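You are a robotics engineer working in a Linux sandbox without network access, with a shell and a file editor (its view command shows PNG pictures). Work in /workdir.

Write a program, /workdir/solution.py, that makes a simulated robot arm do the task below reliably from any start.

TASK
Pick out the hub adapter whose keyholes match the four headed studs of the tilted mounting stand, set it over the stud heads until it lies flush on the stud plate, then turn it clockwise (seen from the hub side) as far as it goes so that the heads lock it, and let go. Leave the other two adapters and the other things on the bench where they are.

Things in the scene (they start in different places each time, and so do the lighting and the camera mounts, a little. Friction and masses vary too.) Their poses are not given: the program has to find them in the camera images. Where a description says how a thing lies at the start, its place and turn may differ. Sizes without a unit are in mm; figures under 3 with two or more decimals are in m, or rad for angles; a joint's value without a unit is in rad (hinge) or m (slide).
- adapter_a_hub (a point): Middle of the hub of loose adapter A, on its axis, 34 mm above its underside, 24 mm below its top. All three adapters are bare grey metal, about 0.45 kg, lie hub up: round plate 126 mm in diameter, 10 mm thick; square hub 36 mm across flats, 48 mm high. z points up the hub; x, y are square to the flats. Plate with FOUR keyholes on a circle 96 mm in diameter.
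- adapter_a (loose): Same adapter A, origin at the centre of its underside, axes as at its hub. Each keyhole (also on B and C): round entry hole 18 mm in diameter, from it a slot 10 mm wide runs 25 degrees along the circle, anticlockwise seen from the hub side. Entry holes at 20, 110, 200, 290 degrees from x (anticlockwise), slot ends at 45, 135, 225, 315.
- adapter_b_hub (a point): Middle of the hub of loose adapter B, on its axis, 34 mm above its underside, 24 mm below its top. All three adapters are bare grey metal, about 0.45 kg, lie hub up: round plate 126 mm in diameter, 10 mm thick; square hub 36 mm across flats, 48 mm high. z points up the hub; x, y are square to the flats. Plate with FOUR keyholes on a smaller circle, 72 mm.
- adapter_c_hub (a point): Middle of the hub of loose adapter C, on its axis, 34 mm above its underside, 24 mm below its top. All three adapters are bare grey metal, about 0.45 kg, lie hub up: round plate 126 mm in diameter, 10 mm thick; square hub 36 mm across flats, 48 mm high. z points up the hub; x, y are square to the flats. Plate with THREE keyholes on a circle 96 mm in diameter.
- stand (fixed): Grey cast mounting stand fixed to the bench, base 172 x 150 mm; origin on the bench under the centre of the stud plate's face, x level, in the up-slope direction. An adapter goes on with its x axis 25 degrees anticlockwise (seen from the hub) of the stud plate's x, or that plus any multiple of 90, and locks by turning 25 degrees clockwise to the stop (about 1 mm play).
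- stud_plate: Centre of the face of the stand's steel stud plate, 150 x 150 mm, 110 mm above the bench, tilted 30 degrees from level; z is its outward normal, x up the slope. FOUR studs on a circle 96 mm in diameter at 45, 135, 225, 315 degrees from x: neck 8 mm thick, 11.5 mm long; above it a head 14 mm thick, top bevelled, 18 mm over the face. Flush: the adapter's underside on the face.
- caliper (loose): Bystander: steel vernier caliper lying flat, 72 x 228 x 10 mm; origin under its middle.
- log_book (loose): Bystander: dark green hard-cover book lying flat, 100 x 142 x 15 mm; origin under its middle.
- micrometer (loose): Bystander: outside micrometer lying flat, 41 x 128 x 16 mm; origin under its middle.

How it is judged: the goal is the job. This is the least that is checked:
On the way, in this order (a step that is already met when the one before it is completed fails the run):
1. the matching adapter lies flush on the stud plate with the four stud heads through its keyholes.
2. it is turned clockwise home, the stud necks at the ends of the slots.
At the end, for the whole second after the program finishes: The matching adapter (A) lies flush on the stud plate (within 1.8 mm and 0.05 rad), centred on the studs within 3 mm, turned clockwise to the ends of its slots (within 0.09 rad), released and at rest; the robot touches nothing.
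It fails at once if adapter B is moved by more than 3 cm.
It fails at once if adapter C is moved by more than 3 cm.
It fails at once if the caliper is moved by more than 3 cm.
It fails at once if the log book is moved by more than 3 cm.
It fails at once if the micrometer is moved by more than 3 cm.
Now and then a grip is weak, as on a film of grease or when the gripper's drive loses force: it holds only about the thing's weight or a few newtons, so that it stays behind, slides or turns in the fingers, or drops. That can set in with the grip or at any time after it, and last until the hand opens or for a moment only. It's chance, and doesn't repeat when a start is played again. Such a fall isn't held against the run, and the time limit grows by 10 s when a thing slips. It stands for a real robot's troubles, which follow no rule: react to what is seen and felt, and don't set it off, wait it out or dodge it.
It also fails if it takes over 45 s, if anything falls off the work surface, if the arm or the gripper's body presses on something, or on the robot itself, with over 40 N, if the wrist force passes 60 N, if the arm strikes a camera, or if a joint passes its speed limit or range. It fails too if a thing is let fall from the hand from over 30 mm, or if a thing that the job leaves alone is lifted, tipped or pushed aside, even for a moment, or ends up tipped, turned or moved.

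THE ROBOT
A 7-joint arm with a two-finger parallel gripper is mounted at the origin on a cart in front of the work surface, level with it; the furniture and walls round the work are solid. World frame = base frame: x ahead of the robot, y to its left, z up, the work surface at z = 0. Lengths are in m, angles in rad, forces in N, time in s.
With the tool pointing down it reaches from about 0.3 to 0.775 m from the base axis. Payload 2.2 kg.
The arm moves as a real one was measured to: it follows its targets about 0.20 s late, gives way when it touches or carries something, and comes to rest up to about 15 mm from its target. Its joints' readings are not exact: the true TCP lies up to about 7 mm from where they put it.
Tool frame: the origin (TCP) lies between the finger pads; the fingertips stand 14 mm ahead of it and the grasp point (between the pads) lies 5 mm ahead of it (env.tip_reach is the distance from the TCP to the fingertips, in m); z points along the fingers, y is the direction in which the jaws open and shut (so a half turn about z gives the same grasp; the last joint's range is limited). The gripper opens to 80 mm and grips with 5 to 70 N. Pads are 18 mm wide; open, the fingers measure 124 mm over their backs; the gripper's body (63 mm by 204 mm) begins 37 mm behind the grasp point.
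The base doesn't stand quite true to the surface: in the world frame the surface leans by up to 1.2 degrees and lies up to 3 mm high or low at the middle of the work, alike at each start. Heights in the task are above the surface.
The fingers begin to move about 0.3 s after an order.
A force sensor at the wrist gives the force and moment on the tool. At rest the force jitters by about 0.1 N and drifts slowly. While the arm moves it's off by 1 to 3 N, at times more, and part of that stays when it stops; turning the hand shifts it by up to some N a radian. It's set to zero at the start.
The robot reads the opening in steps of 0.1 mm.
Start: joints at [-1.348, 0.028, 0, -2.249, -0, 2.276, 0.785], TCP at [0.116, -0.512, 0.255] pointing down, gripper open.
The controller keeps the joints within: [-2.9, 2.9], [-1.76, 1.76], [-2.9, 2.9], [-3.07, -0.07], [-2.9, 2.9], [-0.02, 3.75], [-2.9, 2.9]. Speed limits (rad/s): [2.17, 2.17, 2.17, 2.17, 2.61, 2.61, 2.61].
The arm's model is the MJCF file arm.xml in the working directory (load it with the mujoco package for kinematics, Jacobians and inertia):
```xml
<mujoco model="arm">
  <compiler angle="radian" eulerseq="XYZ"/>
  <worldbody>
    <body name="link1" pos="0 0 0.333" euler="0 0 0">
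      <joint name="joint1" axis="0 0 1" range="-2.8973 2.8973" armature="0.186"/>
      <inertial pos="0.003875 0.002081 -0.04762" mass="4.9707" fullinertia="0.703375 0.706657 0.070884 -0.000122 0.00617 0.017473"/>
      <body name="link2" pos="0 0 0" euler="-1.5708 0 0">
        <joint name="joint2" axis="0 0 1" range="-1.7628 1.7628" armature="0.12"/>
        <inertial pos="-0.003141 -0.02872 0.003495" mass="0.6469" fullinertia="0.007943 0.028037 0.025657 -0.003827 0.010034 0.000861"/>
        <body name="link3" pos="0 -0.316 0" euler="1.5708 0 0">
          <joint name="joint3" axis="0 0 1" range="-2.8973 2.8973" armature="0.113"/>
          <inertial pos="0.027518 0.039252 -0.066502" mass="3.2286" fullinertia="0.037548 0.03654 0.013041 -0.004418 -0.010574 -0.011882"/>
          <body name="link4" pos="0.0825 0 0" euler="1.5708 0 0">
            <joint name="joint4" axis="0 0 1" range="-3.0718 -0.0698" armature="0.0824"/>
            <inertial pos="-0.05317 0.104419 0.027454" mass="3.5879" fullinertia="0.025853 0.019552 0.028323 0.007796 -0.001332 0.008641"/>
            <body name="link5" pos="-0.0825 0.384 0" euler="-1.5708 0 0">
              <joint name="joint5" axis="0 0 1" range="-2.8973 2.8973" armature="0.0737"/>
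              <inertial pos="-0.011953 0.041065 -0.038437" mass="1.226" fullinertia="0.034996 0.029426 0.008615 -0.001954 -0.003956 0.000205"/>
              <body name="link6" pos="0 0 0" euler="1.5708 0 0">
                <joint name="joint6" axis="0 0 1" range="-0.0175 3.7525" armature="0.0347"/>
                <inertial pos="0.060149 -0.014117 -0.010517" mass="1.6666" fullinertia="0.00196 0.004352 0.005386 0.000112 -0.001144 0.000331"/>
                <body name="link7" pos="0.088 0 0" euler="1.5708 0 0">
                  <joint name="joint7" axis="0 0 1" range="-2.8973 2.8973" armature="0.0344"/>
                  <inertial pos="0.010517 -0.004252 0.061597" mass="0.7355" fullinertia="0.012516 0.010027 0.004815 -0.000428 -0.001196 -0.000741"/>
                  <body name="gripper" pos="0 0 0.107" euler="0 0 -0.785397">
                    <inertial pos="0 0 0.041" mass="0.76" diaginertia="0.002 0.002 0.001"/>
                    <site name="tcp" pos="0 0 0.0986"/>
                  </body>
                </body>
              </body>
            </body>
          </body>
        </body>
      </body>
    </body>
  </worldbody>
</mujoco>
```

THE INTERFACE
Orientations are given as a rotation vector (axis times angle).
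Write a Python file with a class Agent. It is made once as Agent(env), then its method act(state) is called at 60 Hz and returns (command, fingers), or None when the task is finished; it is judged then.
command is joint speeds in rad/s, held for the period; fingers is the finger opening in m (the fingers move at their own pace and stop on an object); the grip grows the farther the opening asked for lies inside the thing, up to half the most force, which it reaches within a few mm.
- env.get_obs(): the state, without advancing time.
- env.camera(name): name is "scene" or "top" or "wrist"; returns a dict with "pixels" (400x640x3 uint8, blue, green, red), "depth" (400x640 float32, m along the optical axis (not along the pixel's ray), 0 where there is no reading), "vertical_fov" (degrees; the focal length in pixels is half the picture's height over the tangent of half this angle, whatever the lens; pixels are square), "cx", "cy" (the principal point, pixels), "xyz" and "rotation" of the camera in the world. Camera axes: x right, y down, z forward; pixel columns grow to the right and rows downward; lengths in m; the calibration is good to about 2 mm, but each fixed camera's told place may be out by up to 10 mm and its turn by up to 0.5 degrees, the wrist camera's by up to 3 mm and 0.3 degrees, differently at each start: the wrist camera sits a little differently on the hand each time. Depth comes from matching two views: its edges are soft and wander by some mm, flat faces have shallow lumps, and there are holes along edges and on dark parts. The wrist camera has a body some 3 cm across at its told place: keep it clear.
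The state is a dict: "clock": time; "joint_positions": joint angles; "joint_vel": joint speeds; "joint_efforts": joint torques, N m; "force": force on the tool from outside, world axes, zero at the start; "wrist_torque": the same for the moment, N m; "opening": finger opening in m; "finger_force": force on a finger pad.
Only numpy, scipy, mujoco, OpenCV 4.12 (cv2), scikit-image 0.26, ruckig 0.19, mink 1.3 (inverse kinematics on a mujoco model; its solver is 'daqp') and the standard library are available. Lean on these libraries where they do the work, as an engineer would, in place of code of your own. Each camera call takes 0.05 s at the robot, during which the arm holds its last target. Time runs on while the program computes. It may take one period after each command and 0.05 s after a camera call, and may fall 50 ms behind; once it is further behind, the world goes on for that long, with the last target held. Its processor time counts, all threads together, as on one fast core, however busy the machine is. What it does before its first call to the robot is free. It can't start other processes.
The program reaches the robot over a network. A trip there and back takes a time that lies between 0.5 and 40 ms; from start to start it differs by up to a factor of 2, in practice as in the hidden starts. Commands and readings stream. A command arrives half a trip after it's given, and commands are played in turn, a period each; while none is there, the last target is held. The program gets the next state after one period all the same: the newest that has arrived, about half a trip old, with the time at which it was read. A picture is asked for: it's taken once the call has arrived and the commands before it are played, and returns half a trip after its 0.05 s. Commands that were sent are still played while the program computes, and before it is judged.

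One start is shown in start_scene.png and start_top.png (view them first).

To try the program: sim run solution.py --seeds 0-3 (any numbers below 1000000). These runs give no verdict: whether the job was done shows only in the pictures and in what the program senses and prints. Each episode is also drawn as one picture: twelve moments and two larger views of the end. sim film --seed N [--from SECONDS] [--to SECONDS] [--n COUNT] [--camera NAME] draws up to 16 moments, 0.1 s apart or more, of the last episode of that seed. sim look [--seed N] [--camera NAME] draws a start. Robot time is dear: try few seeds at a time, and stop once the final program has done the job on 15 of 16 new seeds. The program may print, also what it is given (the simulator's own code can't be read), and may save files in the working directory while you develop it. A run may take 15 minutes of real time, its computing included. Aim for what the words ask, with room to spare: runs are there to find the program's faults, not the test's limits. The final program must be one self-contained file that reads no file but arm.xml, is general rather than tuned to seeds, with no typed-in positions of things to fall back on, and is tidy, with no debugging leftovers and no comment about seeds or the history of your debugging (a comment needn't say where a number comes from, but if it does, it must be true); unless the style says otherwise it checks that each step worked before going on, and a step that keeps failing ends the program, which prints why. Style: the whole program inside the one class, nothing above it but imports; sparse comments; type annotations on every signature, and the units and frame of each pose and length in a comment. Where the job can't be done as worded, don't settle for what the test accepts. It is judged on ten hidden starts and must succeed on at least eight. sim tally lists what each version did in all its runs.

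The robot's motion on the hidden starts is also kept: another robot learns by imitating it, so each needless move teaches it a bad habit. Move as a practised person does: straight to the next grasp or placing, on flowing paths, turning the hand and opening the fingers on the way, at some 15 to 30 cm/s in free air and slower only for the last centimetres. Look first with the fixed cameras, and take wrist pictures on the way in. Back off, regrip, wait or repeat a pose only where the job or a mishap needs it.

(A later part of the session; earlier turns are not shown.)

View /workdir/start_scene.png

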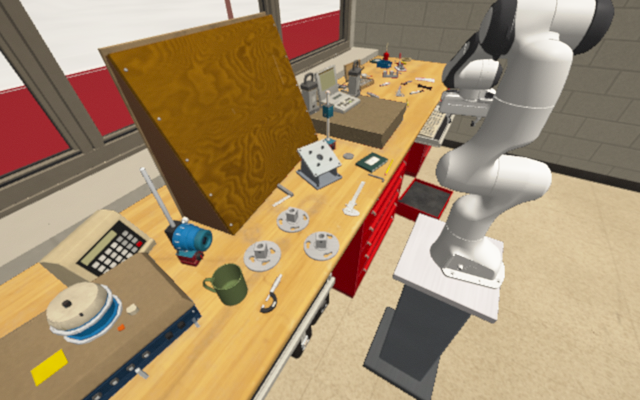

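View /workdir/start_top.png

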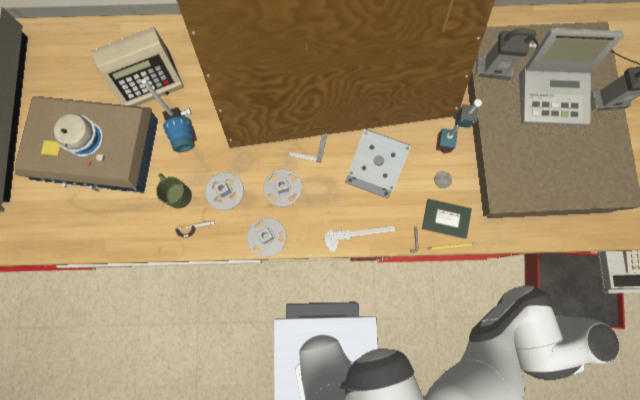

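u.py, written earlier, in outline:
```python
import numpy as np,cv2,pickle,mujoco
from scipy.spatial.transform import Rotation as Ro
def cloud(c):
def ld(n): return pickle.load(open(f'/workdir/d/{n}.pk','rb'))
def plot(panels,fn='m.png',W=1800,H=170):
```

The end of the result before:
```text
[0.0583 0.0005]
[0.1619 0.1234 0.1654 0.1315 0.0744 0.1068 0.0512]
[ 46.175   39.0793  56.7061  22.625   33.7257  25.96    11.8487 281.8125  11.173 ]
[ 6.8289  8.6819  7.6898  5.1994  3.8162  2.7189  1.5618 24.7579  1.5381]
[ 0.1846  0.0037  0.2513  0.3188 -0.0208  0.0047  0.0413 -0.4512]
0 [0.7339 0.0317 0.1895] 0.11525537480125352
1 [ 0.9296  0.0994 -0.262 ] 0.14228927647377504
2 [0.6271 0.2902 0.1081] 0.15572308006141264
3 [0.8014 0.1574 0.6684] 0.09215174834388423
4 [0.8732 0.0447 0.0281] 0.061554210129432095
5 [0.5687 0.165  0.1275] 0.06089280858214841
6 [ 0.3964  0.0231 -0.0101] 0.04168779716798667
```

```bash
cd /workdir; python -c "
from u import *
d=ld('ex1');P=d['pics']
def dv(c):
  z=cloud(c)[...,2];h=cv2.applyColorMap(np.clip((z+.01)/.17*255,0,255).astype('u1'),cv2.COLORMAP_TURBO);h[c['depth']==0]=0;return h
a=cv2.resize(P[4]['pixels'][50:280,210:450],(800,766),interpolation=cv2.INTER_CUBIC);b=cv2.resize(P[8]['pixels'][90:320,270:510],(800,766),interpolation=cv2.INTER_CUBIC)
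cv2.imwrite('m.png',np.vstack([np.hstack([a,b]),cv2.resize(np.hstack([dv(P[4]),dv(P[8])]),(1600,500))]))
print(P[8]['depth'][P[8]['depth']>0].min()); print([l[0]['joint_positions'] for l in d['log'][740:741]])"
```

View /workdir/m.png

```text
0.071847655
[array([-0.1215,  0.0909, -0.0795, -2.531 ,  1.4581,  3.1057, -1.1198])]
```

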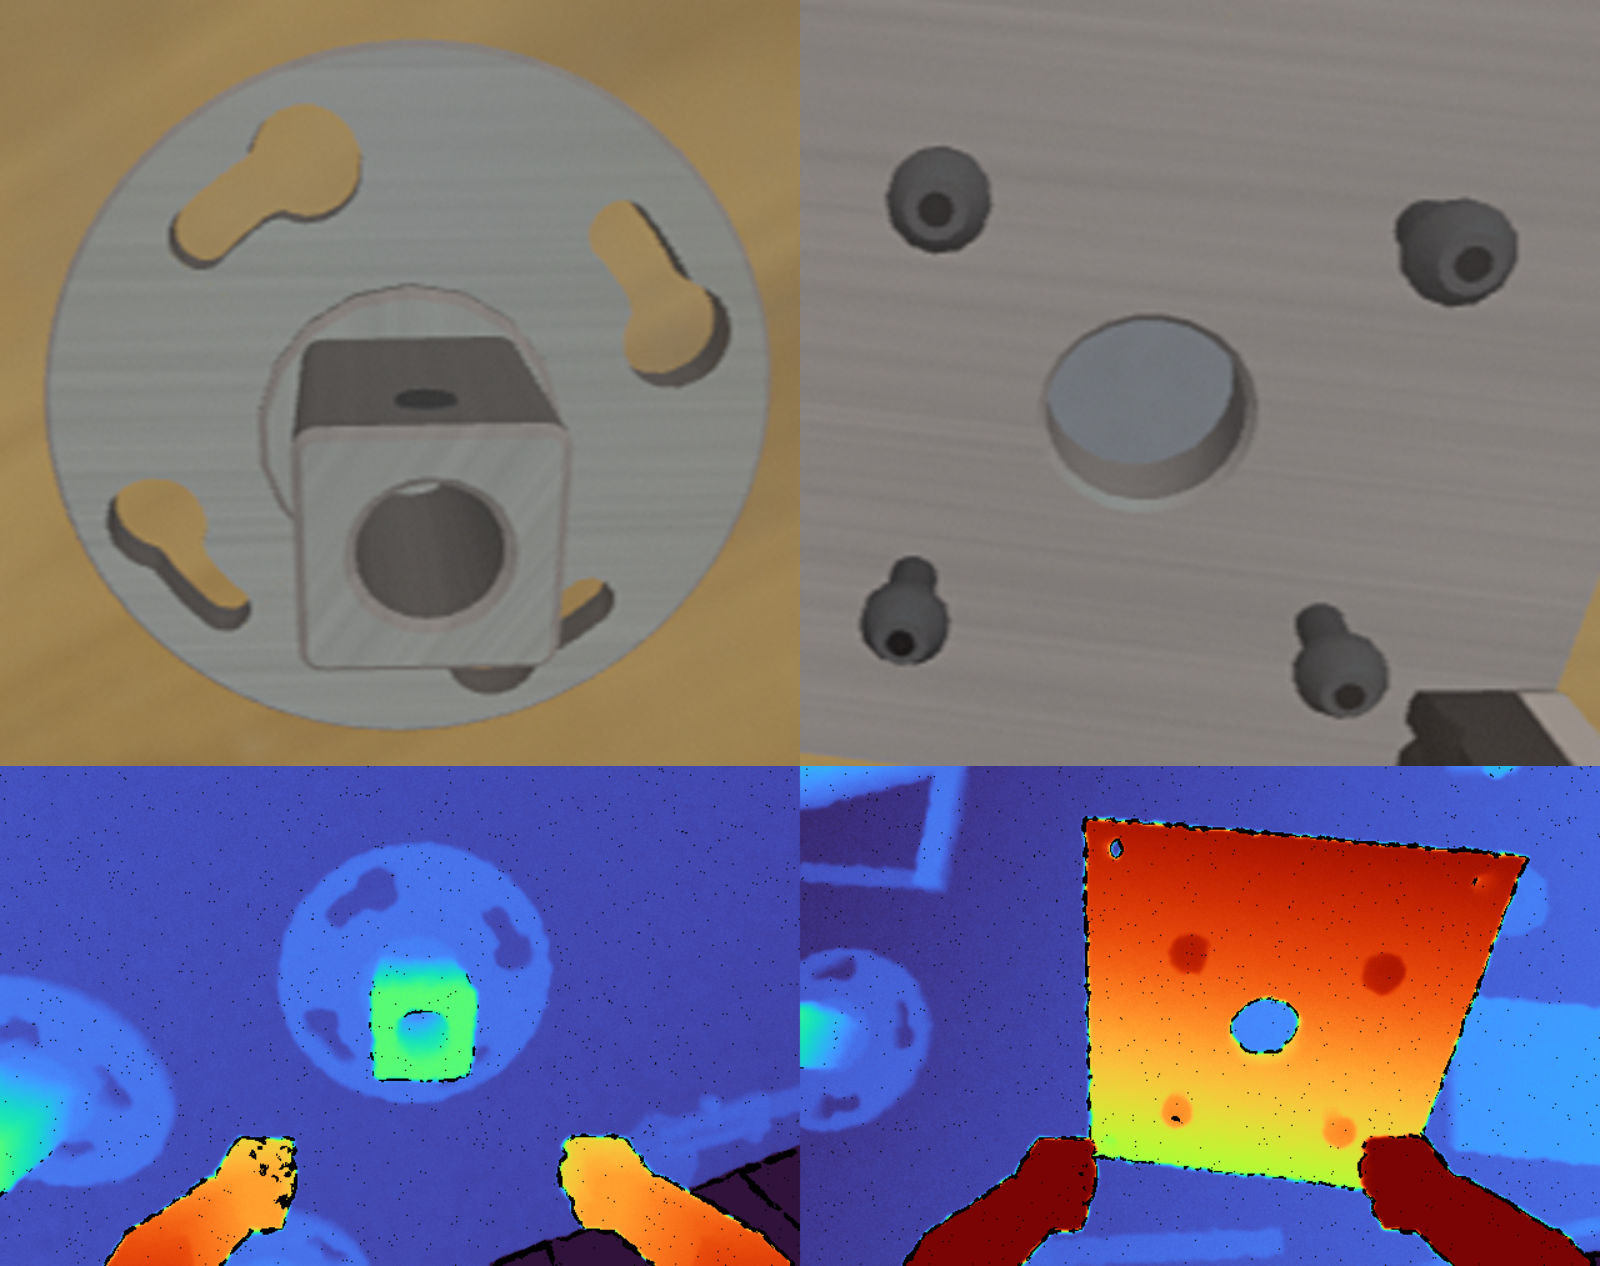

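```bash
cd /workdir; cat > solution.py <<'E'
from collections.abc import Callable, Generator
from typing import Any

import cv2
import mink
import mujoco
import numpy as np
import ruckig
from scipy import ndimage
from scipy.spatial.transform import Rotation
from skimage.feature import peak_local_max


class Agent:
    """Picks the matching hub adapter, sets it over the studs and turns it home.

    Units are m, rad, s, N and N m. A pose is a 4x4 matrix, in the world frame unless a
    comment names another. The adapter's frame is at the centre of its underside, the stud
    plate's at the centre of its face and the hand's at the TCP.
    """

    Steps = Generator[None, None, Any]  # yields once per control period
    DT = 1 / 60  # s

    # Adapter, m and rad in its own frame.
    RIM, THICKNESS, HUB_HALF, HUB_TOP = 0.063, 0.010, 0.018, 0.058
    BOLT_RADIUS, ENTRY_RADIUS, SLOT_RADIUS = 0.048, 0.009, 0.005
    ENTRY_ANGLE, LOCK_TURN = np.radians(20), np.radians(25)
    # Stud plate, m and rad in its own frame; its height is above the bench.
    PLATE_HALF, PLATE_HEIGHT, PLATE_TILT = 0.075, 0.110, np.radians(30)
    HEAD_RADIUS, HEAD_BASE, HEAD_TOP = 0.007, 0.0115, 0.018

    GRIP_HEIGHT = 0.037  # m, TCP above the adapter's underside
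    JAWS_OPEN, JAWS_SHUT = 0.062, 0.020  # m
    HOVER = 0.065  # m, underside above the stud plate before setting down
    PRESS = 10.0  # N, along the stud plate's normal
    WEIGHT = 4.4  # N

    # The arm's own servo, fitted to a recorded motion: springs and dampers at the joints
    # and at the TCP (three shifts, three turns), and dry friction in the joints.
    JOINT_K = np.array([46.0, 39.0, 57.0, 23.0, 34.0, 26.0, 12.0])
    JOINT_D = np.array([6.8, 8.7, 7.7, 5.2, 3.8, 2.7, 1.6])
    TCP_K = np.repeat([280.0, 11.0], 3)
    TCP_D = np.repeat([25.0, 1.5], 3)
    FRICTION = np.array([0.73, 0.93, 0.63, 0.80, 0.87, 0.57, 0.40])
    DELAY = 0.075  # s, from a command to the arm's answer

    def __init__(self, env: Any) -> None:
        self.env = env
        self.model = mujoco.MjModel.from_xml_path("arm.xml")
        self.data = mujoco.MjData(self.model)
        self.arm = mink.Configuration(self.model)
        self.reach = mink.FrameTask("tcp", "site", position_cost=1.0, orientation_cost=0.3)
        self.posture = mink.PostureTask(self.model, cost=0.004)
        self.limits = [mink.ConfigurationLimit(self.model, min_distance_from_limits=0.1)]
        self.contour, self.contour_normal = self._adapter_contour()
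        self.jaws = self.JAWS_OPEN  # m
        self.wrench = np.zeros(6)  # N and N m the hand exerts at the TCP, world axes
        self.touching = False
        self.held: np.ndarray | None = None  # adapter's pose in the hand's frame
        self.job: Agent.Steps | None = None

    def act(self, state: dict[str, Any]) -> tuple[np.ndarray, float] | None:
        self.state = state
        self.now = state["clock"]
        self.hand = self._kinematics(state["joint_positions"])[0]
        if self.job is None:
            self._start_servo()
            self.job = self._job()
        self.felt += 0.25 * (np.r_[state["force"], state["wrist_torque"]] - self.felt)
        try:
            next(self.job)
        except StopIteration:
            return None
        except RuntimeError as reason:
            print(f"Giving up: {reason}")
            return None
        return self._servo(), self.jaws

    # The job

    def _job(self) -> Steps:
        adapter = self._survey()
        yield from self._wait(0.03)
        yield from self._pick(adapter)
        yield from self._carry()
        yield from self._seat()
        yield from self._lock()
        yield from self._let_go()

    def _survey(self) -> np.ndarray:
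        """Finds the stud plate and the obstacles from above; returns the adapter's pose."""
        picture = self._picture("top")
        points = self._cloud(picture)  # m, world
        self.bench = self._bench_plane(points)
        self.plate = self._find_plate(picture, points)
        adapter = self._find_adapter(picture, points)
        if adapter is None or self.plate is None:
            raise RuntimeError("the matching adapter or the stand is not in view")
        points = points[::2, ::2]
        apart = np.linalg.norm(points[..., :2] - adapter[:2, 3], axis=-1) > self.RIM
        self.obstacles = points[self._in_reach(points, 1.0) & apart & (self._height(points) > 0.025)]
        return adapter

    def _pick(self, adapter: np.ndarray) -> Steps:
        grip = self._choose_grip(adapter)  # hand's pose in the adapter's frame
        end = self._move(adapter @ self._pose(z=0.15) @ grip, 0.30, replan=True)
        yield from self._until(end - 0.65)
        self._move(adapter @ self._pose(z=0.07) @ grip, 0.12)
        yield from self._until(end - 0.25)
        picture = self._picture("wrist")
        seen = self._find_adapter(picture, self._cloud(picture, 4), adapter)
        seen, _ = self._fit(picture, self._adapter_edges, seen, 0.01, 0.03, 0.004)
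        self.plate[:3, 3] += seen[:3, 3] - adapter[:3, 3]
        self.obstacles += seen[:3, 3] - adapter[:3, 3]
        self.bench[2] += self._height(seen[:3, 3])
        adapter = self._nearest_quarter(seen, adapter)
        self._move(adapter @ self._pose(z=0.07) @ grip, 0.12)
        yield from self._wait(0.35)
        end = self._move(adapter @ grip, 0.09)
        yield from self._wait(0.2)
        adapter, _ = self._fit(self._picture("wrist"), self._adapter_edges, adapter, 0.004, 0.02, 0.004)
        self._move(adapter @ grip, 0.05)
        yield from self._until(end - 0.25)
        self.jaws = self.JAWS_SHUT
        self.touching = True
        deadline = self.now + 1.5
        while self.state["finger_force"] < 20 and self.now < deadline:
            yield
        yield from self._wait(0.05)
        self.held = np.linalg.inv(self.hand) @ adapter
        self._check_hold(self._picture("wrist"))
        self._halt()

    def _check_hold(self, picture: dict[str, Any]) -> None:
        hand = picture["pose"] @ np.linalg.inv(self.mount)
        adapter, _ = self._fit(picture, self._adapter_edges, hand @ self.held, 0.005, 0.05, 0.004)
        self.held = np.linalg.inv(hand) @ adapter

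    def _entry(self, height: float, turn: float = 0.0) -> np.ndarray:
        """Hand's pose with the adapter height (m) over the face, turned (rad) from its entry."""
        return self.plate @ self._pose(z=height, yaw=self.entry_yaw - turn) @ np.linalg.inv(self.held)

    def _carry(self) -> Steps:
        outward = self.plate[:3, 3] * [1, 1, 0]
        options = [self.LOCK_TURN + k * np.pi / 2 for k in range(4)]
        self.entry_yaw = max(options, key=lambda yaw: outward @ (
            self.plate @ self._pose(yaw=yaw - self.LOCK_TURN / 2) @ np.linalg.inv(self.held))[:3, 0])
        self.touching = False
        self.wrench[2] = self.WEIGHT
        lifted = self.goal.copy()
        lifted[2, 3] = self._entry(self.HOVER)[2, 3] + 0.01
        self._move(lifted, 0.22)
        end = self._move_clear(self._entry(self.HOVER), 0.28)
        yield from self._wait(0.45)
        self._check_hold(self._picture("wrist"))
        yield from self._until(end - 0.25)
        self._look_at_plate(0.012)
        end = self._move(self._entry(self.HEAD_TOP + 0.008), 0.08)
        yield from self._until(end - 0.2)
        self._look_at_plate(0.004)

    def _look_at_plate(self, doubt: float) -> None:
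        picture = self._picture("wrist")
        self._check_hold(picture)
        self.plate, _ = self._fit(picture, self._plate_edges, self.plate, doubt, 2 * doubt, doubt)

    def _seat(self) -> Steps:
        normal = self.plate[:3, 2]
        end = self._move(self._entry(0.0), 0.035)
        yield from self._until(end - 0.6)
        self.touching = True
        yield from self._until(end - 0.15)
        self.wrench[:3] -= self.PRESS * normal
        yield from self._until(end + 0.3)
        self._picture("wrist")

    def _lock(self) -> Steps:
        normal = self.plate[:3, 2]
        rest = self.felt[3:] @ normal
        end = self._move(self._entry(0.0, self.LOCK_TURN - 0.04), 0.05, spin=0.5)
        yield from self._until(end - 0.3)
        end = self._move(self._entry(0.0, self.LOCK_TURN + 0.09), 0.05, spin=0.15)
        while self.now < end + 0.3 and self.felt[3:] @ normal - rest < 0.7:
            yield

    def _let_go(self) -> Steps:
        self._halt()
        self.wrench[:] = 0
        self.jaws = self.JAWS_OPEN
        adapter = self.hand @ self.held
        self.held = None
        deadline = self.now + 1.5
        while self.state["opening"] < 2 * self.HUB_HALF + 0.012 and self.now < deadline:
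            yield
        self.touching = False
        end = self._move(self.goal @ self._pose(z=-0.06), 0.15)
        yield from self._until(end)
        picture = self._picture("wrist")
        self._fit(picture, self._adapter_edges, adapter, 0.004, 0.05, 0.004)

    # Planning

    def _choose_grip(self, adapter: np.ndarray) -> np.ndarray:
        """Hand's pose in the adapter's frame: clear of obstacles, with the least turning."""
        ahead = np.mean([np.arctan2(pose[1, 3], pose[0, 3]) for pose in (adapter, self.plate)])

        def cost(grip: np.ndarray) -> float:
            hand = adapter @ grip
            turn = abs(self._wrap(np.arctan2(hand[1, 0], hand[0, 0]) - ahead + 0.2, 2 * np.pi))
            return turn + 100 * max(0.0, 0.025 - self._hand_clearance(hand))

        flip = np.diag([1.0, -1.0, -1.0, 1.0])
        return min((self._pose(z=self.GRIP_HEIGHT, yaw=k * np.pi / 2) @ flip for k in range(4)), key=cost)

    def _hand_clearance(self, hand: np.ndarray) -> float:
        """Gap (m) between the obstacles and the gripper's body, fingers and camera."""
        points = self._local(hand, self.obstacles)
        boxes = [([0, 0, -0.13], [0.032, 0.102, 0.098]),  # centre and half size, m, hand's frame
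                 ([0, 0, -0.01], [0.010, 0.055, 0.024]),
                 (self.mount[:3, 3] - [0.01, 0, 0.02], [0.030, 0.020, 0.040])]
        gaps = [np.linalg.norm(np.maximum(abs(points - mid) - half, 0), axis=1) for mid, half in boxes]
        return float(np.partition(np.min(gaps, axis=0), 2)[2])

    def _move_clear(self, goal: np.ndarray, speed: float) -> float:
        """Starts towards goal as early in the lift as lets the adapter clear everything."""
        start = self.hand @ self.held
        points = self.obstacles[np.linalg.norm(self.obstacles[:, :2] - start[:2, 3], axis=1) < 0.3]
        end = self._move(goal, speed, replan=True, after=0.25)
        for _ in range(8):
            gap = np.inf
            for time in np.arange(0.1, 1.0, 0.1) + self.moves[-1]["start"]:
                local = self._local(self._reference(time)[0] @ self.held, points)
                beside = np.maximum(np.hypot(local[:, 0], local[:, 1]) - self.RIM, 0)
                gap = np.hypot(beside, np.maximum(-local[:, 2], 0)).min(initial=gap)
            if gap > 0.03:
                break
            self.moves[-1]["start"] += 0.08
            end += 0.08
        return end

    def _plan_joints(self, goal: np.ndarray) -> np.ndarray:
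        """Joint angles (rad) that put the hand at goal with the wrist least twisted."""
        guess = self.goal_joints.copy()
        guess[[2, 4]] = 0
        guess[0] = np.arctan2(goal[1, 3], goal[0, 3])
        arm = mink.Configuration(self.model, guess)
        self.reach.set_target(mink.SE3.from_matrix(goal))
        posture = mink.PostureTask(self.model, cost=np.array([1, 1, 10, 1, 10, 1, 1]) * 1e-3)
        posture.set_target(guess)
        for _ in range(30):
            speed = mink.solve_ik(arm, [self.reach, posture], 1.0, "daqp", 2e-3, limits=self.limits)
            arm.integrate_inplace(speed, 1.0)
        if np.linalg.norm(self.reach.compute_error(arm)[:3]) > 0.01:
            raise RuntimeError("a pose the job needs is out of reach")
        return arm.q

    # Motion: the reference is a sum of overlapping straight moves, so corners are rounded
    # and a correction joins the move under way.

    def _move(self, goal: np.ndarray, speed: float, spin: float = 1.0, replan: bool = False,
              after: float = 0.0) -> float:
        """Adds a move of the hand to goal (speed m/s, spin rad/s); returns when it ends (s)."""
        shift = goal[:3, 3] - self.goal[:3, 3]
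        turn = Rotation.from_matrix(goal[:3, :3] @ self.goal[:3, :3].T).as_rotvec()
        joints = self._plan_joints(goal) if replan else self.goal_joints
        rate = 1 / max(np.linalg.norm(shift) / speed, np.linalg.norm(turn) / spin, 0.08)
        request, profile = ruckig.InputParameter(1), ruckig.Trajectory(1)
        request.target_position = [1.0]
        request.max_velocity, request.max_acceleration, request.max_jerk = [rate], [4 * rate], [20 * rate]
        ruckig.Ruckig(1).calculate(request, profile)
        start = self.now + self.DELAY + after
        self.moves.append({"start": start, "profile": profile, "shift": shift, "turn": turn,
                           "joints": joints - self.goal_joints})
        self.goal, self.goal_joints = goal, joints
        return start + profile.duration

    def _reference(self, time: float) -> tuple[np.ndarray, np.ndarray]:
        """Hand's pose and preferred joint angles (rad) at a time (s)."""
        pose, joints = self.origin.copy(), self.origin_joints.copy()
        for move in self.moves:
            profile = move["profile"]
            share = profile.at_time(min(max(time - move["start"], 0.0), profile.duration))[0][0]
            pose[:3, 3] += share * move["shift"]
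            pose[:3, :3] = cv2.Rodrigues(share * move["turn"])[0] @ pose[:3, :3]
            joints += share * move["joints"]
        return pose, joints

    def _halt(self) -> None:
        """Drops all moves and rests the reference where the hand is."""
        joints = self.state["joint_positions"]
        self.moves: list[dict[str, Any]] = []
        self.origin, self.goal = self.hand.copy(), self.hand.copy()
        self.origin_joints, self.goal_joints = joints.copy(), joints.copy()
        self.arm.update(joints)
        self.trail = [(self.now + self.DELAY, joints.copy())]
        self.speed = np.zeros(7)  # rad/s

    def _start_servo(self) -> None:
        self._halt()
        self.target = self.state["joint_positions"].copy()  # rad
        self.bias = np.zeros(7)  # N m
        self.assist = np.zeros(7)  # N m
        self.lead = np.zeros(7)  # rad
        self.felt = np.zeros(6)  # N and N m, world axes
        self.last_tick = self.now - self.DT
        self.mount = np.linalg.inv(self.hand) @ self._picture("wrist")["pose"]  # hand's frame

    def _servo(self) -> np.ndarray:
        """Joint speeds (rad/s) that lead the arm's springs so that it keeps to the reference."""
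        step = max(self.now - self.last_tick, self.DT)
        self.last_tick = max(self.now, self.last_tick + self.DT)
        pose, guide = self._reference(self.last_tick + self.DELAY)
        self.reach.set_target(mink.SE3.from_matrix(pose))
        before = self.arm.q
        for _ in range(2):
            self.posture.set_target(self.arm.q + 0.05 * (guide - self.arm.q))
            speed = mink.solve_ik(self.arm, [self.reach, self.posture], 1.0, "daqp", limits=self.limits)
            self.arm.integrate_inplace(speed, 1.0)
        wanted = self.arm.q
        change = 0.5 * ((wanted - before) / step - self.speed)
        self.speed += change
        self.trail = self.trail[-15:] + [(self.last_tick + self.DELAY, wanted)]
        times, angles = map(np.array, zip(*self.trail))
        error = np.array([np.interp(self.now, times, a) for a in angles.T]) - self.state["joint_positions"]

        _, jacobian = self._kinematics(wanted)
        mujoco.mj_crb(self.model, self.data)
        inertial = np.zeros(7)
        mujoco.mj_mulM(self.model, self.data, inertial, change / step)
        stiffness = np.diag(self.JOINT_K) + jacobian.T * self.TCP_K @ jacobian
        damping = np.diag(self.JOINT_D) + jacobian.T * self.TCP_D @ jacobian
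        if not self.touching:
            self.bias += 2.5 * self.DT * stiffness @ np.clip(error, -0.01, 0.01)
            self.bias = np.clip(self.bias, -2.5 * self.FRICTION, 2.5 * self.FRICTION)
        slide = np.tanh((self.speed + (0 if self.touching else 5) * error) / 0.015)
        self.assist += 0.25 * (0.8 * self.FRICTION * slide + jacobian.T @ self.wrench - self.assist)
        torque = damping @ self.speed + inertial + self.assist + self.bias
        self.lead += 0.6 * (np.linalg.solve(stiffness, torque) + 0.5 * error - self.lead)
        target = np.clip(wanted + self.lead, *(self.model.jnt_range + [0.03, -0.03]).T)
        command = np.clip((target - self.target) / self.DT, -1.8, 1.8)
        self.target += command * self.DT
        return command

    def _until(self, time: float) -> Steps:
        while self.now < time:
            yield

    def _wait(self, seconds: float) -> Steps:
        yield from self._until(self.now + seconds)

    def _kinematics(self, joints: np.ndarray) -> tuple[np.ndarray, np.ndarray]:
        """Hand's pose and its Jacobian (shift over turn, world axes)."""
        self.data.qpos[:] = joints
        mujoco.mj_kinematics(self.model, self.data)
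        mujoco.mj_comPos(self.model, self.data)
        pose, jacobian = np.eye(4), np.zeros((6, 7))
        pose[:3, :3], pose[:3, 3] = self.data.site_xmat[0].reshape(3, 3), self.data.site_xpos[0]
        mujoco.mj_jacSite(self.model, self.data, jacobian[:3], jacobian[3:], 0)
        return pose, jacobian

    # Finding things

    def _picture(self, name: str) -> dict[str, Any]:
        picture = dict(self.env.camera(name))
        picture["pose"] = np.eye(4)
        picture["pose"][:3, :3] = Rotation.from_rotvec(picture["rotation"]).as_matrix()
        picture["pose"][:3, 3] = picture["xyz"]
        picture["focal"] = len(picture["pixels"]) / 2 / np.tan(np.radians(picture["vertical_fov"]) / 2)
        picture["colour"] = picture["pixels"].astype(np.float32)
        return picture

    def _cloud(self, picture: dict[str, Any], stride: int = 1) -> np.ndarray:
        """Point (m, world) of every stride-th pixel; NaN where there is no depth."""
        depth = picture["depth"][::stride, ::stride]
        rows, columns = np.indices(depth.shape) * stride
        rays = np.dstack([(columns - picture["cx"]) / picture["focal"],
                          (rows - picture["cy"]) / picture["focal"], np.ones(depth.shape)])
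        return self._world(picture["pose"], rays * np.where(depth > 0, depth, np.nan)[..., None])

    def _project(self, picture: dict[str, Any], points: np.ndarray) -> np.ndarray:
        """Pixels (column, row) of points (m, world)."""
        local = self._local(picture["pose"], points)
        return local[..., :2] / np.maximum(local[..., 2:], 1e-3) * picture["focal"] + [picture["cx"], picture["cy"]]

    @staticmethod
    def _sample(image: np.ndarray, pixels: np.ndarray) -> np.ndarray:
        return cv2.remap(image, pixels.astype(np.float32), None, cv2.INTER_LINEAR)

    @staticmethod
    def _in_reach(points: np.ndarray, radius: float = 0.85) -> np.ndarray:
        """Which points (m, world) lie ahead of the cart within radius (m) of the base."""
        return (points[..., 0] > 0.25) & (np.hypot(points[..., 0], points[..., 1]) < radius)

    def _bench_plane(self, points: np.ndarray) -> np.ndarray:
        """(a, b, c) of the bench z = a x + b y + c (m, world)."""
        points = points[self._in_reach(points) & (abs(points[..., 2]) < 0.04)][::7]
        rows, keep = np.c_[points[:, :2], np.ones(len(points))], np.ones(len(points), bool)
        for band in (0.015, 0.008, 0.006, 0.005):
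            plane = np.linalg.lstsq(rows[keep], points[keep, 2])[0]
            keep = abs(rows @ plane - points[:, 2]) < band
        return plane

    def _height(self, points: np.ndarray) -> np.ndarray:
        """Height (m) of points (m, world) above the bench."""
        return points[..., 2] - points[..., :2] @ self.bench[:2] - self.bench[2]

    def _greyness(self, picture: dict[str, Any], points: np.ndarray) -> np.ndarray:
        """Image that is 0 on the bench's wood and 1 on bare metal."""
        blue, _, red = cv2.split(picture["colour"])
        warmth = (red - blue) / (red + blue + 20)
        stride = len(warmth) // len(points)
        on_bench = self._in_reach(points) & (abs(self._height(points)) < 0.025)
        return np.clip(1 - warmth / np.median(warmth[::stride, ::stride][on_bench]), 0, 1)

    def _find_plate(self, picture: dict[str, Any], points: np.ndarray) -> np.ndarray | None:
        """Pose of the grey square patch with the stud plate's size, height and tilt."""
        raised = self._in_reach(points) & (abs(self._height(points) - self.PLATE_HEIGHT) < 0.055)
        mask = ndimage.binary_opening(raised & (self._greyness(picture, points) > 0.6), iterations=2)
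        labels, _ = ndimage.label(mask)
        best, least = None, 3.0
        for label in np.flatnonzero(np.bincount(labels.ravel()) > 500)[1:]:
            patch = points[labels == label]
            variances, axes = np.linalg.eigh(np.cov(patch.T))
            normal = axes[:, 0] * np.sign(axes[2, 0])
            misfit = (abs(np.sqrt(variances[1:]) - self.PLATE_HALF / np.sqrt(3)).sum() / 0.008
                      + abs(np.arccos(normal[2]) - self.PLATE_TILT) / 0.1)
            if misfit < least:
                least = misfit
                best = self._pose(*patch.mean(axis=0), yaw=np.arctan2(-normal[1], -normal[0]))
        if best is None:
            return None
        best[2, 3] += self.PLATE_HEIGHT - self._height(best[:3, 3])
        best[:3, :3] = best[:3, :3] @ Rotation.from_euler("y", -self.PLATE_TILT).as_matrix()
        return self._fit(picture, self._plate_edges, best, 0.005, 0.02, 0.012)[0]

    def _find_adapter(self, picture: dict[str, Any], points: np.ndarray,
                      near: np.ndarray | None = None) -> np.ndarray | None:
        """Pose of the grey disc on the bench whose keyholes match the studs."""
        cell = 0.003  # m
        low, high = ([0.25, -0.7], [0.85, 0.7]) if near is None else (near[:2, 3] - 0.12, near[:2, 3] + 0.12)
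        grid = np.dstack(np.mgrid[low[0]:high[0]:cell, low[1]:high[1]:cell, 0:1].squeeze(-1))
        heights = self._height(points)
        level = np.median(heights[self._in_reach(points) & (abs(heights) < 0.03)])
        grid[..., 2] = level + self.THICKNESS - self._height(grid)
        grey = self._greyness(picture, points)
        radius = np.hypot(*np.mgrid[-26:27, -26:27]) * cell
        disc, ring = radius < self.RIM, abs(radius - self.RIM - 0.007) < 0.005
        roundness = cv2.filter2D(self._sample(grey, self._project(picture, grid)), -1,
                                 disc / disc.sum() - ring / ring.sum())

        angles = np.radians(np.arange(0, 360, 3))
        circles = np.arange(0.028, 0.06, 0.002)[:, None, None] * np.c_[np.cos(angles), np.sin(angles), 0 * angles]
        pattern = np.clip(0.5 - self._gap(circles) / 0.004, 0, 1)
        pattern -= pattern.mean(axis=1, keepdims=True)
        best, most = None, 0.5
        for row, column in peak_local_max(roundness, 20, 0.45, exclude_border=False, num_peaks=6):
            seen = self._sample(grey, self._project(picture, grid[row, column] + circles))
            seen -= seen.mean(axis=1, keepdims=True)
            match = np.fft.irfft(np.fft.rfft(seen) * np.fft.rfft(pattern).conj()).sum(axis=0)
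            match /= np.linalg.norm(seen) * np.linalg.norm(pattern) + 1e-6
            if match.max() > most:
                most = match.max()
                best = self._pose(*grid[row, column] - [0, 0, self.THICKNESS], yaw=angles[match.argmax()])
        return best

    # Fitting a part's edges to a picture

    def _gap(self, points: np.ndarray) -> np.ndarray:
        """Distance (m) of points (adapter's frame) from its plate's metal; negative on it."""
        radius = np.hypot(points[..., 0], points[..., 1])
        angle = np.arctan2(points[..., 1], points[..., 0]) - self.ENTRY_ANGLE
        angle = self._wrap(angle - self.LOCK_TURN / 2, np.pi / 2) + self.LOCK_TURN / 2
        entry = abs(radius * np.exp(1j * angle) - self.BOLT_RADIUS)
        slot = abs(radius * np.exp(1j * (angle - np.clip(angle, 0, self.LOCK_TURN))) - self.BOLT_RADIUS)
        return np.max([self.ENTRY_RADIUS - entry, self.SLOT_RADIUS - slot, radius - self.RIM], axis=0)

    def _adapter_contour(self) -> tuple[np.ndarray, np.ndarray]:
        """Points (m) and outward normals round the rim and keyholes, adapter's frame."""
        def circle(count: int) -> np.ndarray:
            return np.exp(2j * np.pi * np.arange(count) / count)

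        points, normals = [self.RIM * circle(72)], [circle(72)]
        for entry in np.exp(1j * self.ENTRY_ANGLE) * circle(4):
            slot = entry * np.exp(1j * np.linspace(0, self.LOCK_TURN, 8))
            for centre, normal, radius in ((entry, circle(20), self.ENTRY_RADIUS),
                                           (slot[-1], circle(12), self.SLOT_RADIUS),
                                           (slot, slot, self.SLOT_RADIUS), (slot, -slot, self.SLOT_RADIUS)):
                points.append(self.BOLT_RADIUS * centre - radius * normal)
                normals.append(normal)
        points, normals = (np.c_[z.real, z.imag, 0 * z.real] for z in map(np.concatenate, (points, normals)))
        keep = abs(self._gap(points)) < 1e-4
        return points[keep], normals[keep]

    def _adapter_edges(self, eye: np.ndarray) -> tuple[np.ndarray, np.ndarray, np.ndarray]:
        """Edge points, their normals and face points seen from eye; m, adapter's frame."""
        top = self.contour + [0, 0, self.THICKNESS]
        exits = self.contour + (eye - self.contour) * self.THICKNESS / eye[2]
        foot = (self._gap(exits) > 0.0012) & (np.sum((eye - top) * self.contour_normal, axis=1) > 0)
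        points = np.r_[top, self.contour[foot]]
        normals = np.r_[self.contour_normal, self.contour_normal[foot]]
        face = np.mgrid[-0.06:0.06:0.005, -0.06:0.06:0.005, 0:1].reshape(3, -1).T + [0, 0, self.THICKNESS]
        face = face[(self._gap(face) < -0.004) & (np.hypot(face[:, 0], face[:, 1]) > 0.03)]

        def clear(of: np.ndarray) -> np.ndarray:
            rays = of + (eye - of) * np.linspace(0, self.HUB_TOP / eye[2], 8)[:, None, None]
            return abs(rays[..., :2]).max(axis=2).min(axis=0) > self.HUB_HALF + 0.003

        return points[clear(points)], normals[clear(points)], face[clear(face)]

    def _plate_edges(self, eye: np.ndarray) -> tuple[np.ndarray, np.ndarray, np.ndarray]:
        """Edge points, their normals and face points seen from eye; m, stud plate's frame."""
        points, normals = [], []
        ring = np.exp(2j * np.pi * np.arange(12) / 12)
        for side in 1j ** np.arange(4):
            edge = side * self.PLATE_HALF * (1 + 1j * np.linspace(-0.94, 0.94, 32))
            head = side * self.BOLT_RADIUS * np.exp(1j * np.pi / 4)
            across = ring[(ring.conj() * (complex(*eye[:2]) - head)).real < 0.25 * eye[2]]
            for flat, normal, height in ((edge, side + 0 * edge, 0.0),
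                                         (head + self.HEAD_RADIUS * across, across, self.HEAD_BASE + 0.001)):
                points.append(np.c_[flat.real, flat.imag, np.full(len(flat), height)])
                normals.append(np.c_[normal.real, normal.imag, np.zeros(len(flat))])
        face = np.mgrid[-0.066:0.067:0.006, -0.066:0.067:0.006, 0:1].reshape(3, -1).T
        return np.concatenate(points), np.concatenate(normals), face

    def _fit(self, picture: dict[str, Any], edges: Callable, guess: np.ndarray, shift_doubt: float,
             tilt_doubt: float, search: float) -> tuple[np.ndarray, float]:
        """Part's pose that lays its edges on the picture's, and the share of them found.

        The doubts (m, rad) say how good the guess is; search (m) is how far to look first.
        """
        points, normals, face = edges(self._local(guess, picture["xyz"]))
        keep = self._in_view(picture, self._world(guess, points), search)
        points, tangents = points[keep], np.cross(normals[keep], [0, 0, 1])
        if len(points) < 25:
            return guess, 0.0
        prior = np.diag(1 / np.array([shift_doubt] * 3 + [tilt_doubt] * 2 + [0.1]) ** 2)
        scale = picture["focal"] / np.linalg.norm(guess[:3, 3] - picture["xyz"])  # pixels per m
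        offset, pose = np.zeros(6), guess
        for span in np.geomspace(max(search * scale, 4), 2.5, 6):
            pixels = self._project(picture, self._world(pose, points))
            along = self._project(picture, self._world(pose, points + 1e-4 * tangents)) - pixels
            across = along[:, ::-1] * [1, -1] / np.linalg.norm(along, axis=1, keepdims=True)
            miss, strength = self._nearest_edges(picture, pixels, across, span)
            nudged = [self._project(picture, self._world(pose @ self._nudge(d), points)) for d in 1e-5 * np.eye(6)]
            slopes = np.sum((np.array(nudged) - pixels) * across, axis=2).T / 1e-5
            rise, noise = self._face_heights(picture, pose, face)
            lifts = np.c_[0 * face[:, :2], np.ones(len(face)), face[:, 1], -face[:, 0], 0 * face[:, 0]]
            step = np.zeros(6)
            for width in (span, span / 2, span / 3.5):
                weights = np.r_[strength / (1 + ((miss - slopes @ step) / width) ** 2) ** 2,
                                np.nan_to_num(1 / (1 + ((rise - lifts @ step) / (0.4 * width / scale + noise)) ** 2) ** 2)
                                / (4 * noise) ** 2]
                rows, wanted = np.r_[slopes, lifts], np.r_[miss, np.nan_to_num(rise)]
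                step = np.linalg.solve(rows.T * weights @ rows + prior, rows.T * weights @ wanted - prior @ offset)
            offset += step
            pose = pose @ self._nudge(step)
        return pose, float(np.mean((abs(miss - slopes @ step) < 1.0) & (strength > 0.3)))

    def _in_view(self, picture: dict[str, Any], points: np.ndarray, slack: float) -> np.ndarray:
        """Which points (m, world) are in the picture, with nothing over slack (m) before them."""
        pixels = self._project(picture, points)
        inside = np.all((pixels > 6) & (pixels < np.array(picture["depth"].shape[::-1]) - 7), axis=1)
        nearest = cv2.erode(np.where(picture["depth"] > 0, picture["depth"], np.float32(9)), np.ones((7, 7)))
        depth = self._local(picture["pose"], points)[:, 2]
        return inside & (self._sample(nearest, pixels[None].round())[0] > depth - slack - 0.012)

    def _nearest_edges(self, picture: dict[str, Any], pixels: np.ndarray, across: np.ndarray,
                       span: float) -> tuple[np.ndarray, np.ndarray]:
        """Distance (pixels) along across to the likeliest edge within span, and its strength."""
        steps = np.arange(-np.ceil(span) - 1, np.ceil(span) + 1.1, 0.5)
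        profiles = self._sample(picture["colour"], pixels[:, None] + steps[:, None] * across[:, None])
        slope = np.linalg.norm(ndimage.gaussian_filter1d(profiles, 1.2, axis=1, order=1), axis=2)
        before, peak, after = slope[:, :-2], slope[:, 1:-1], slope[:, 2:]
        strength = peak ** 2 / (peak ** 2 + 9) * (peak >= before) * (peak > after)
        best = np.arange(len(pixels)), np.argmax(strength * np.exp(-0.5 * (steps[1:-1] / span) ** 2), axis=1)
        fine = 0.25 * (after - before)[best] / np.maximum((2 * peak - before - after)[best], 1e-3)
        return steps[1:-1][best[1]] + np.clip(fine, -0.25, 0.25), strength[best]

    def _face_heights(self, picture: dict[str, Any], pose: np.ndarray,
                      face: np.ndarray) -> tuple[np.ndarray, float]:
        """Measured height (m; NaN if unseen) over face points (part's frame), and its noise."""
        points = self._world(pose, face)
        depth = self._local(picture["pose"], points)[:, 2]
        seen = self._sample(picture["depth"], self._project(picture, points)[None].round())[0]
        rise = (1 - seen / depth) * (self._local(pose, picture["xyz"])[2] - face[:, 2])
        return np.where(seen > 0, rise, np.nan), 0.004 * float(depth.mean())

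    # Geometry

    @staticmethod
    def _pose(x: float = 0.0, y: float = 0.0, z: float = 0.0, yaw: float = 0.0) -> np.ndarray:
        """Shift (m) and turn about z (rad)."""
        cos, sin = np.cos(yaw), np.sin(yaw)
        return np.array([[cos, -sin, 0, x], [sin, cos, 0, y], [0, 0, 1, z], [0, 0, 0, 1]])

    def _nudge(self, step: np.ndarray) -> np.ndarray:
        """Pose from a shift (m) and a rotation vector (rad)."""
        pose = self._pose(*step[:3])
        pose[:3, :3] = cv2.Rodrigues(step[3:])[0]
        return pose

    def _nearest_quarter(self, pose: np.ndarray, like: np.ndarray) -> np.ndarray:
        """Of the adapter's four equivalent poses, the one turned least from like."""
        return max((pose @ self._pose(yaw=k * np.pi / 2) for k in range(4)), key=lambda p: p[:3, 0] @ like[:3, 0])

    @staticmethod
    def _world(pose: np.ndarray, points: np.ndarray) -> np.ndarray:
        """Points (m) in the frame of pose, as world points."""
        return points @ pose[:3, :3].T + pose[:3, 3]

    @staticmethod
    def _local(pose: np.ndarray, points: np.ndarray) -> np.ndarray:
        """World points (m) in the frame of pose."""
        return (points - pose[:3, 3]) @ pose[:3, :3]

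    @staticmethod
    def _wrap(angle: float | np.ndarray, period: float) -> float | np.ndarray:
        return (angle + period / 2) % period - period / 2
E
cat >> u.py <<'E'
def six(T): return np.r_[T[:3,3]*1000,Ro.from_matrix(T[:3,:3]).as_euler('ZYX',degrees=True)].round(2)
class PicEnv:
    def camera(s,n): return s.c
def pic(a,c):
    a.env=PicEnv();a.env.c=c;return a._picture('x')
def draw(a,p,edges,T,k=2):
    im=cv2.resize(p['pixels'],None,fx=k,fy=k,interpolation=cv2.INTER_CUBIC)
    P=a._world(T,edges(a._local(T,p['xyz']))[0]);v=a._in_view(p,P,.004)
    for x,ok in zip(a._project(p,P),v):
        if abs(x).max()<3000: cv2.circle(im,tuple((((x+.5)*k-.5)*8).astype(int)),10,(0,0,255) if ok else (255,100,0),-1,cv2.LINE_AA,3)
    return im
E
cat > t1.py <<'E'
from u import *
import time
from solution import Agent
a=Agent(None);d=ld('ex1');a.env=PicEnv();ims=[]
for s in range(6):
    a.env.c=ld(f's{s}')['top'];t=time.time();A=a._survey();print(six(A),six(a.plate),len(a.obstacles),time.time()-t)
a.env.c=d['top'];A=a._survey();print(six(A),six(a.plate));S=a.plate
for i in(2,3,4):
    p=pic(a,d['pics'][i]);t=time.time();B=a._find_adapter(p,a._cloud(p,4),A);t1=time.time();T,sc=a._fit(p,a._adapter_edges,B,.01,.03,.004);print(i,six(B),six(a._nearest_quarter(T,A)),sc,t1-t,time.time()-t1,np.nanmedian(a._face_heights(p,T,a._adapter_edges(a._local(T,p['xyz']))[2])[0]))
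ims.append(draw(a,p,a._adapter_edges,T));S[:3,3]+=T[:3,3]-A[:3,3];print(six(S))
for i in(5,6,7,8):
    p=pic(a,d['pics'][i]);t=time.time();T,sc=a._fit(p,a._plate_edges,S,.012,.024,.012);print(i,six(T),sc,time.time()-t,np.nanmedian(a._face_heights(p,T,a._plate_edges(a._local(T,p['xyz']))[2])[0]))
    if i!=6: ims.append(draw(a,p,a._plate_edges,T))
cv2.imwrite('m.png',np.vstack([np.hstack(ims[:2]),np.hstack(ims[2:])]))
E
OMP_NUM_THREADS=1 python t1.py
```

View /workdir/m.png

```text
[475.   311.     8.86 -96.     0.     0.  ] [ 604.9  -218.45  115.06  -46.67  -29.69   -0.91] 13875 0.14392757415771484
[ 547.     92.     -2.23 -120.      0.      0.  ] [ 499.41 -185.8   105.84  -15.24  -28.49    1.76] 14437 0.12245917320251465
[ 568.    173.     12.64 -141.      0.      0.  ] [ 587.21 -227.43  124.24  -28.09  -29.72   -0.37] 14356 0.11985635757446289
[475.  239.    2.5  48.    0.    0. ] [ 568.24 -107.53  111.87  -49.69  -29.62   -2.04] 14595 0.11569023132324219
[523.   296.    -4.17  78.     0.     0.  ] [ 618.22 -225.44  104.98  -39.92  -29.49   -0.62] 14202 0.12868094444274902
[532.  137.   -1.1  54.    0.    0. ] [553.3  -70.31 106.72 -47.49 -29.74  -0.02] 15410 0.12952041625976562
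[ 547.     92.     -2.23 -120.      0.      0.  ] [ 499.41 -185.8   105.84  -15.24  -28.49    1.76]
2 [562.   80.    5.2 150.    0.    0. ] [ 561.14   80.2     4.28 -118.83   -0.57    0.78] 0.9672897196261683 0.014307498931884766 0.01669025421142578 0.000458763944269025
3 [562.    80.     4.46  60.     0.     0.  ] [ 561.19   80.73    3.11 -118.87    0.58    0.72] 0.9908675799086758 0.010947227478027344 0.01579117774963379 0.0007150948499039605
4 [562.    80.     4.05 150.     0.     0.  ] [ 560.08   80.89    2.66 -118.87    0.79    1.  ] 0.935 0.008529901504516602 0.013630151748657227 0.0004052156016830394
[ 512.49 -196.92  110.73  -15.24  -28.49    1.76]
5 [ 511.63 -196.87  116.76  -14.95  -29.7     0.38] 0.8272727272727273 0.014435052871704102 -0.00024932886314075597
6 [ 505.12 -201.87  115.96  -14.31  -30.29   -1.18] 0.9512195121951219 0.014730691909790039 9.862260683203604e-05
7 [ 502.72 -202.19  114.36  -14.26  -29.7    -1.55] 0.91875 0.016420364379882812 0.00015536099613520037
8 [ 503.36 -201.62  114.65  -14.25  -29.75   -1.5 ] 0.934640522875817 0.014619588851928711 0.00020248736103135228
```

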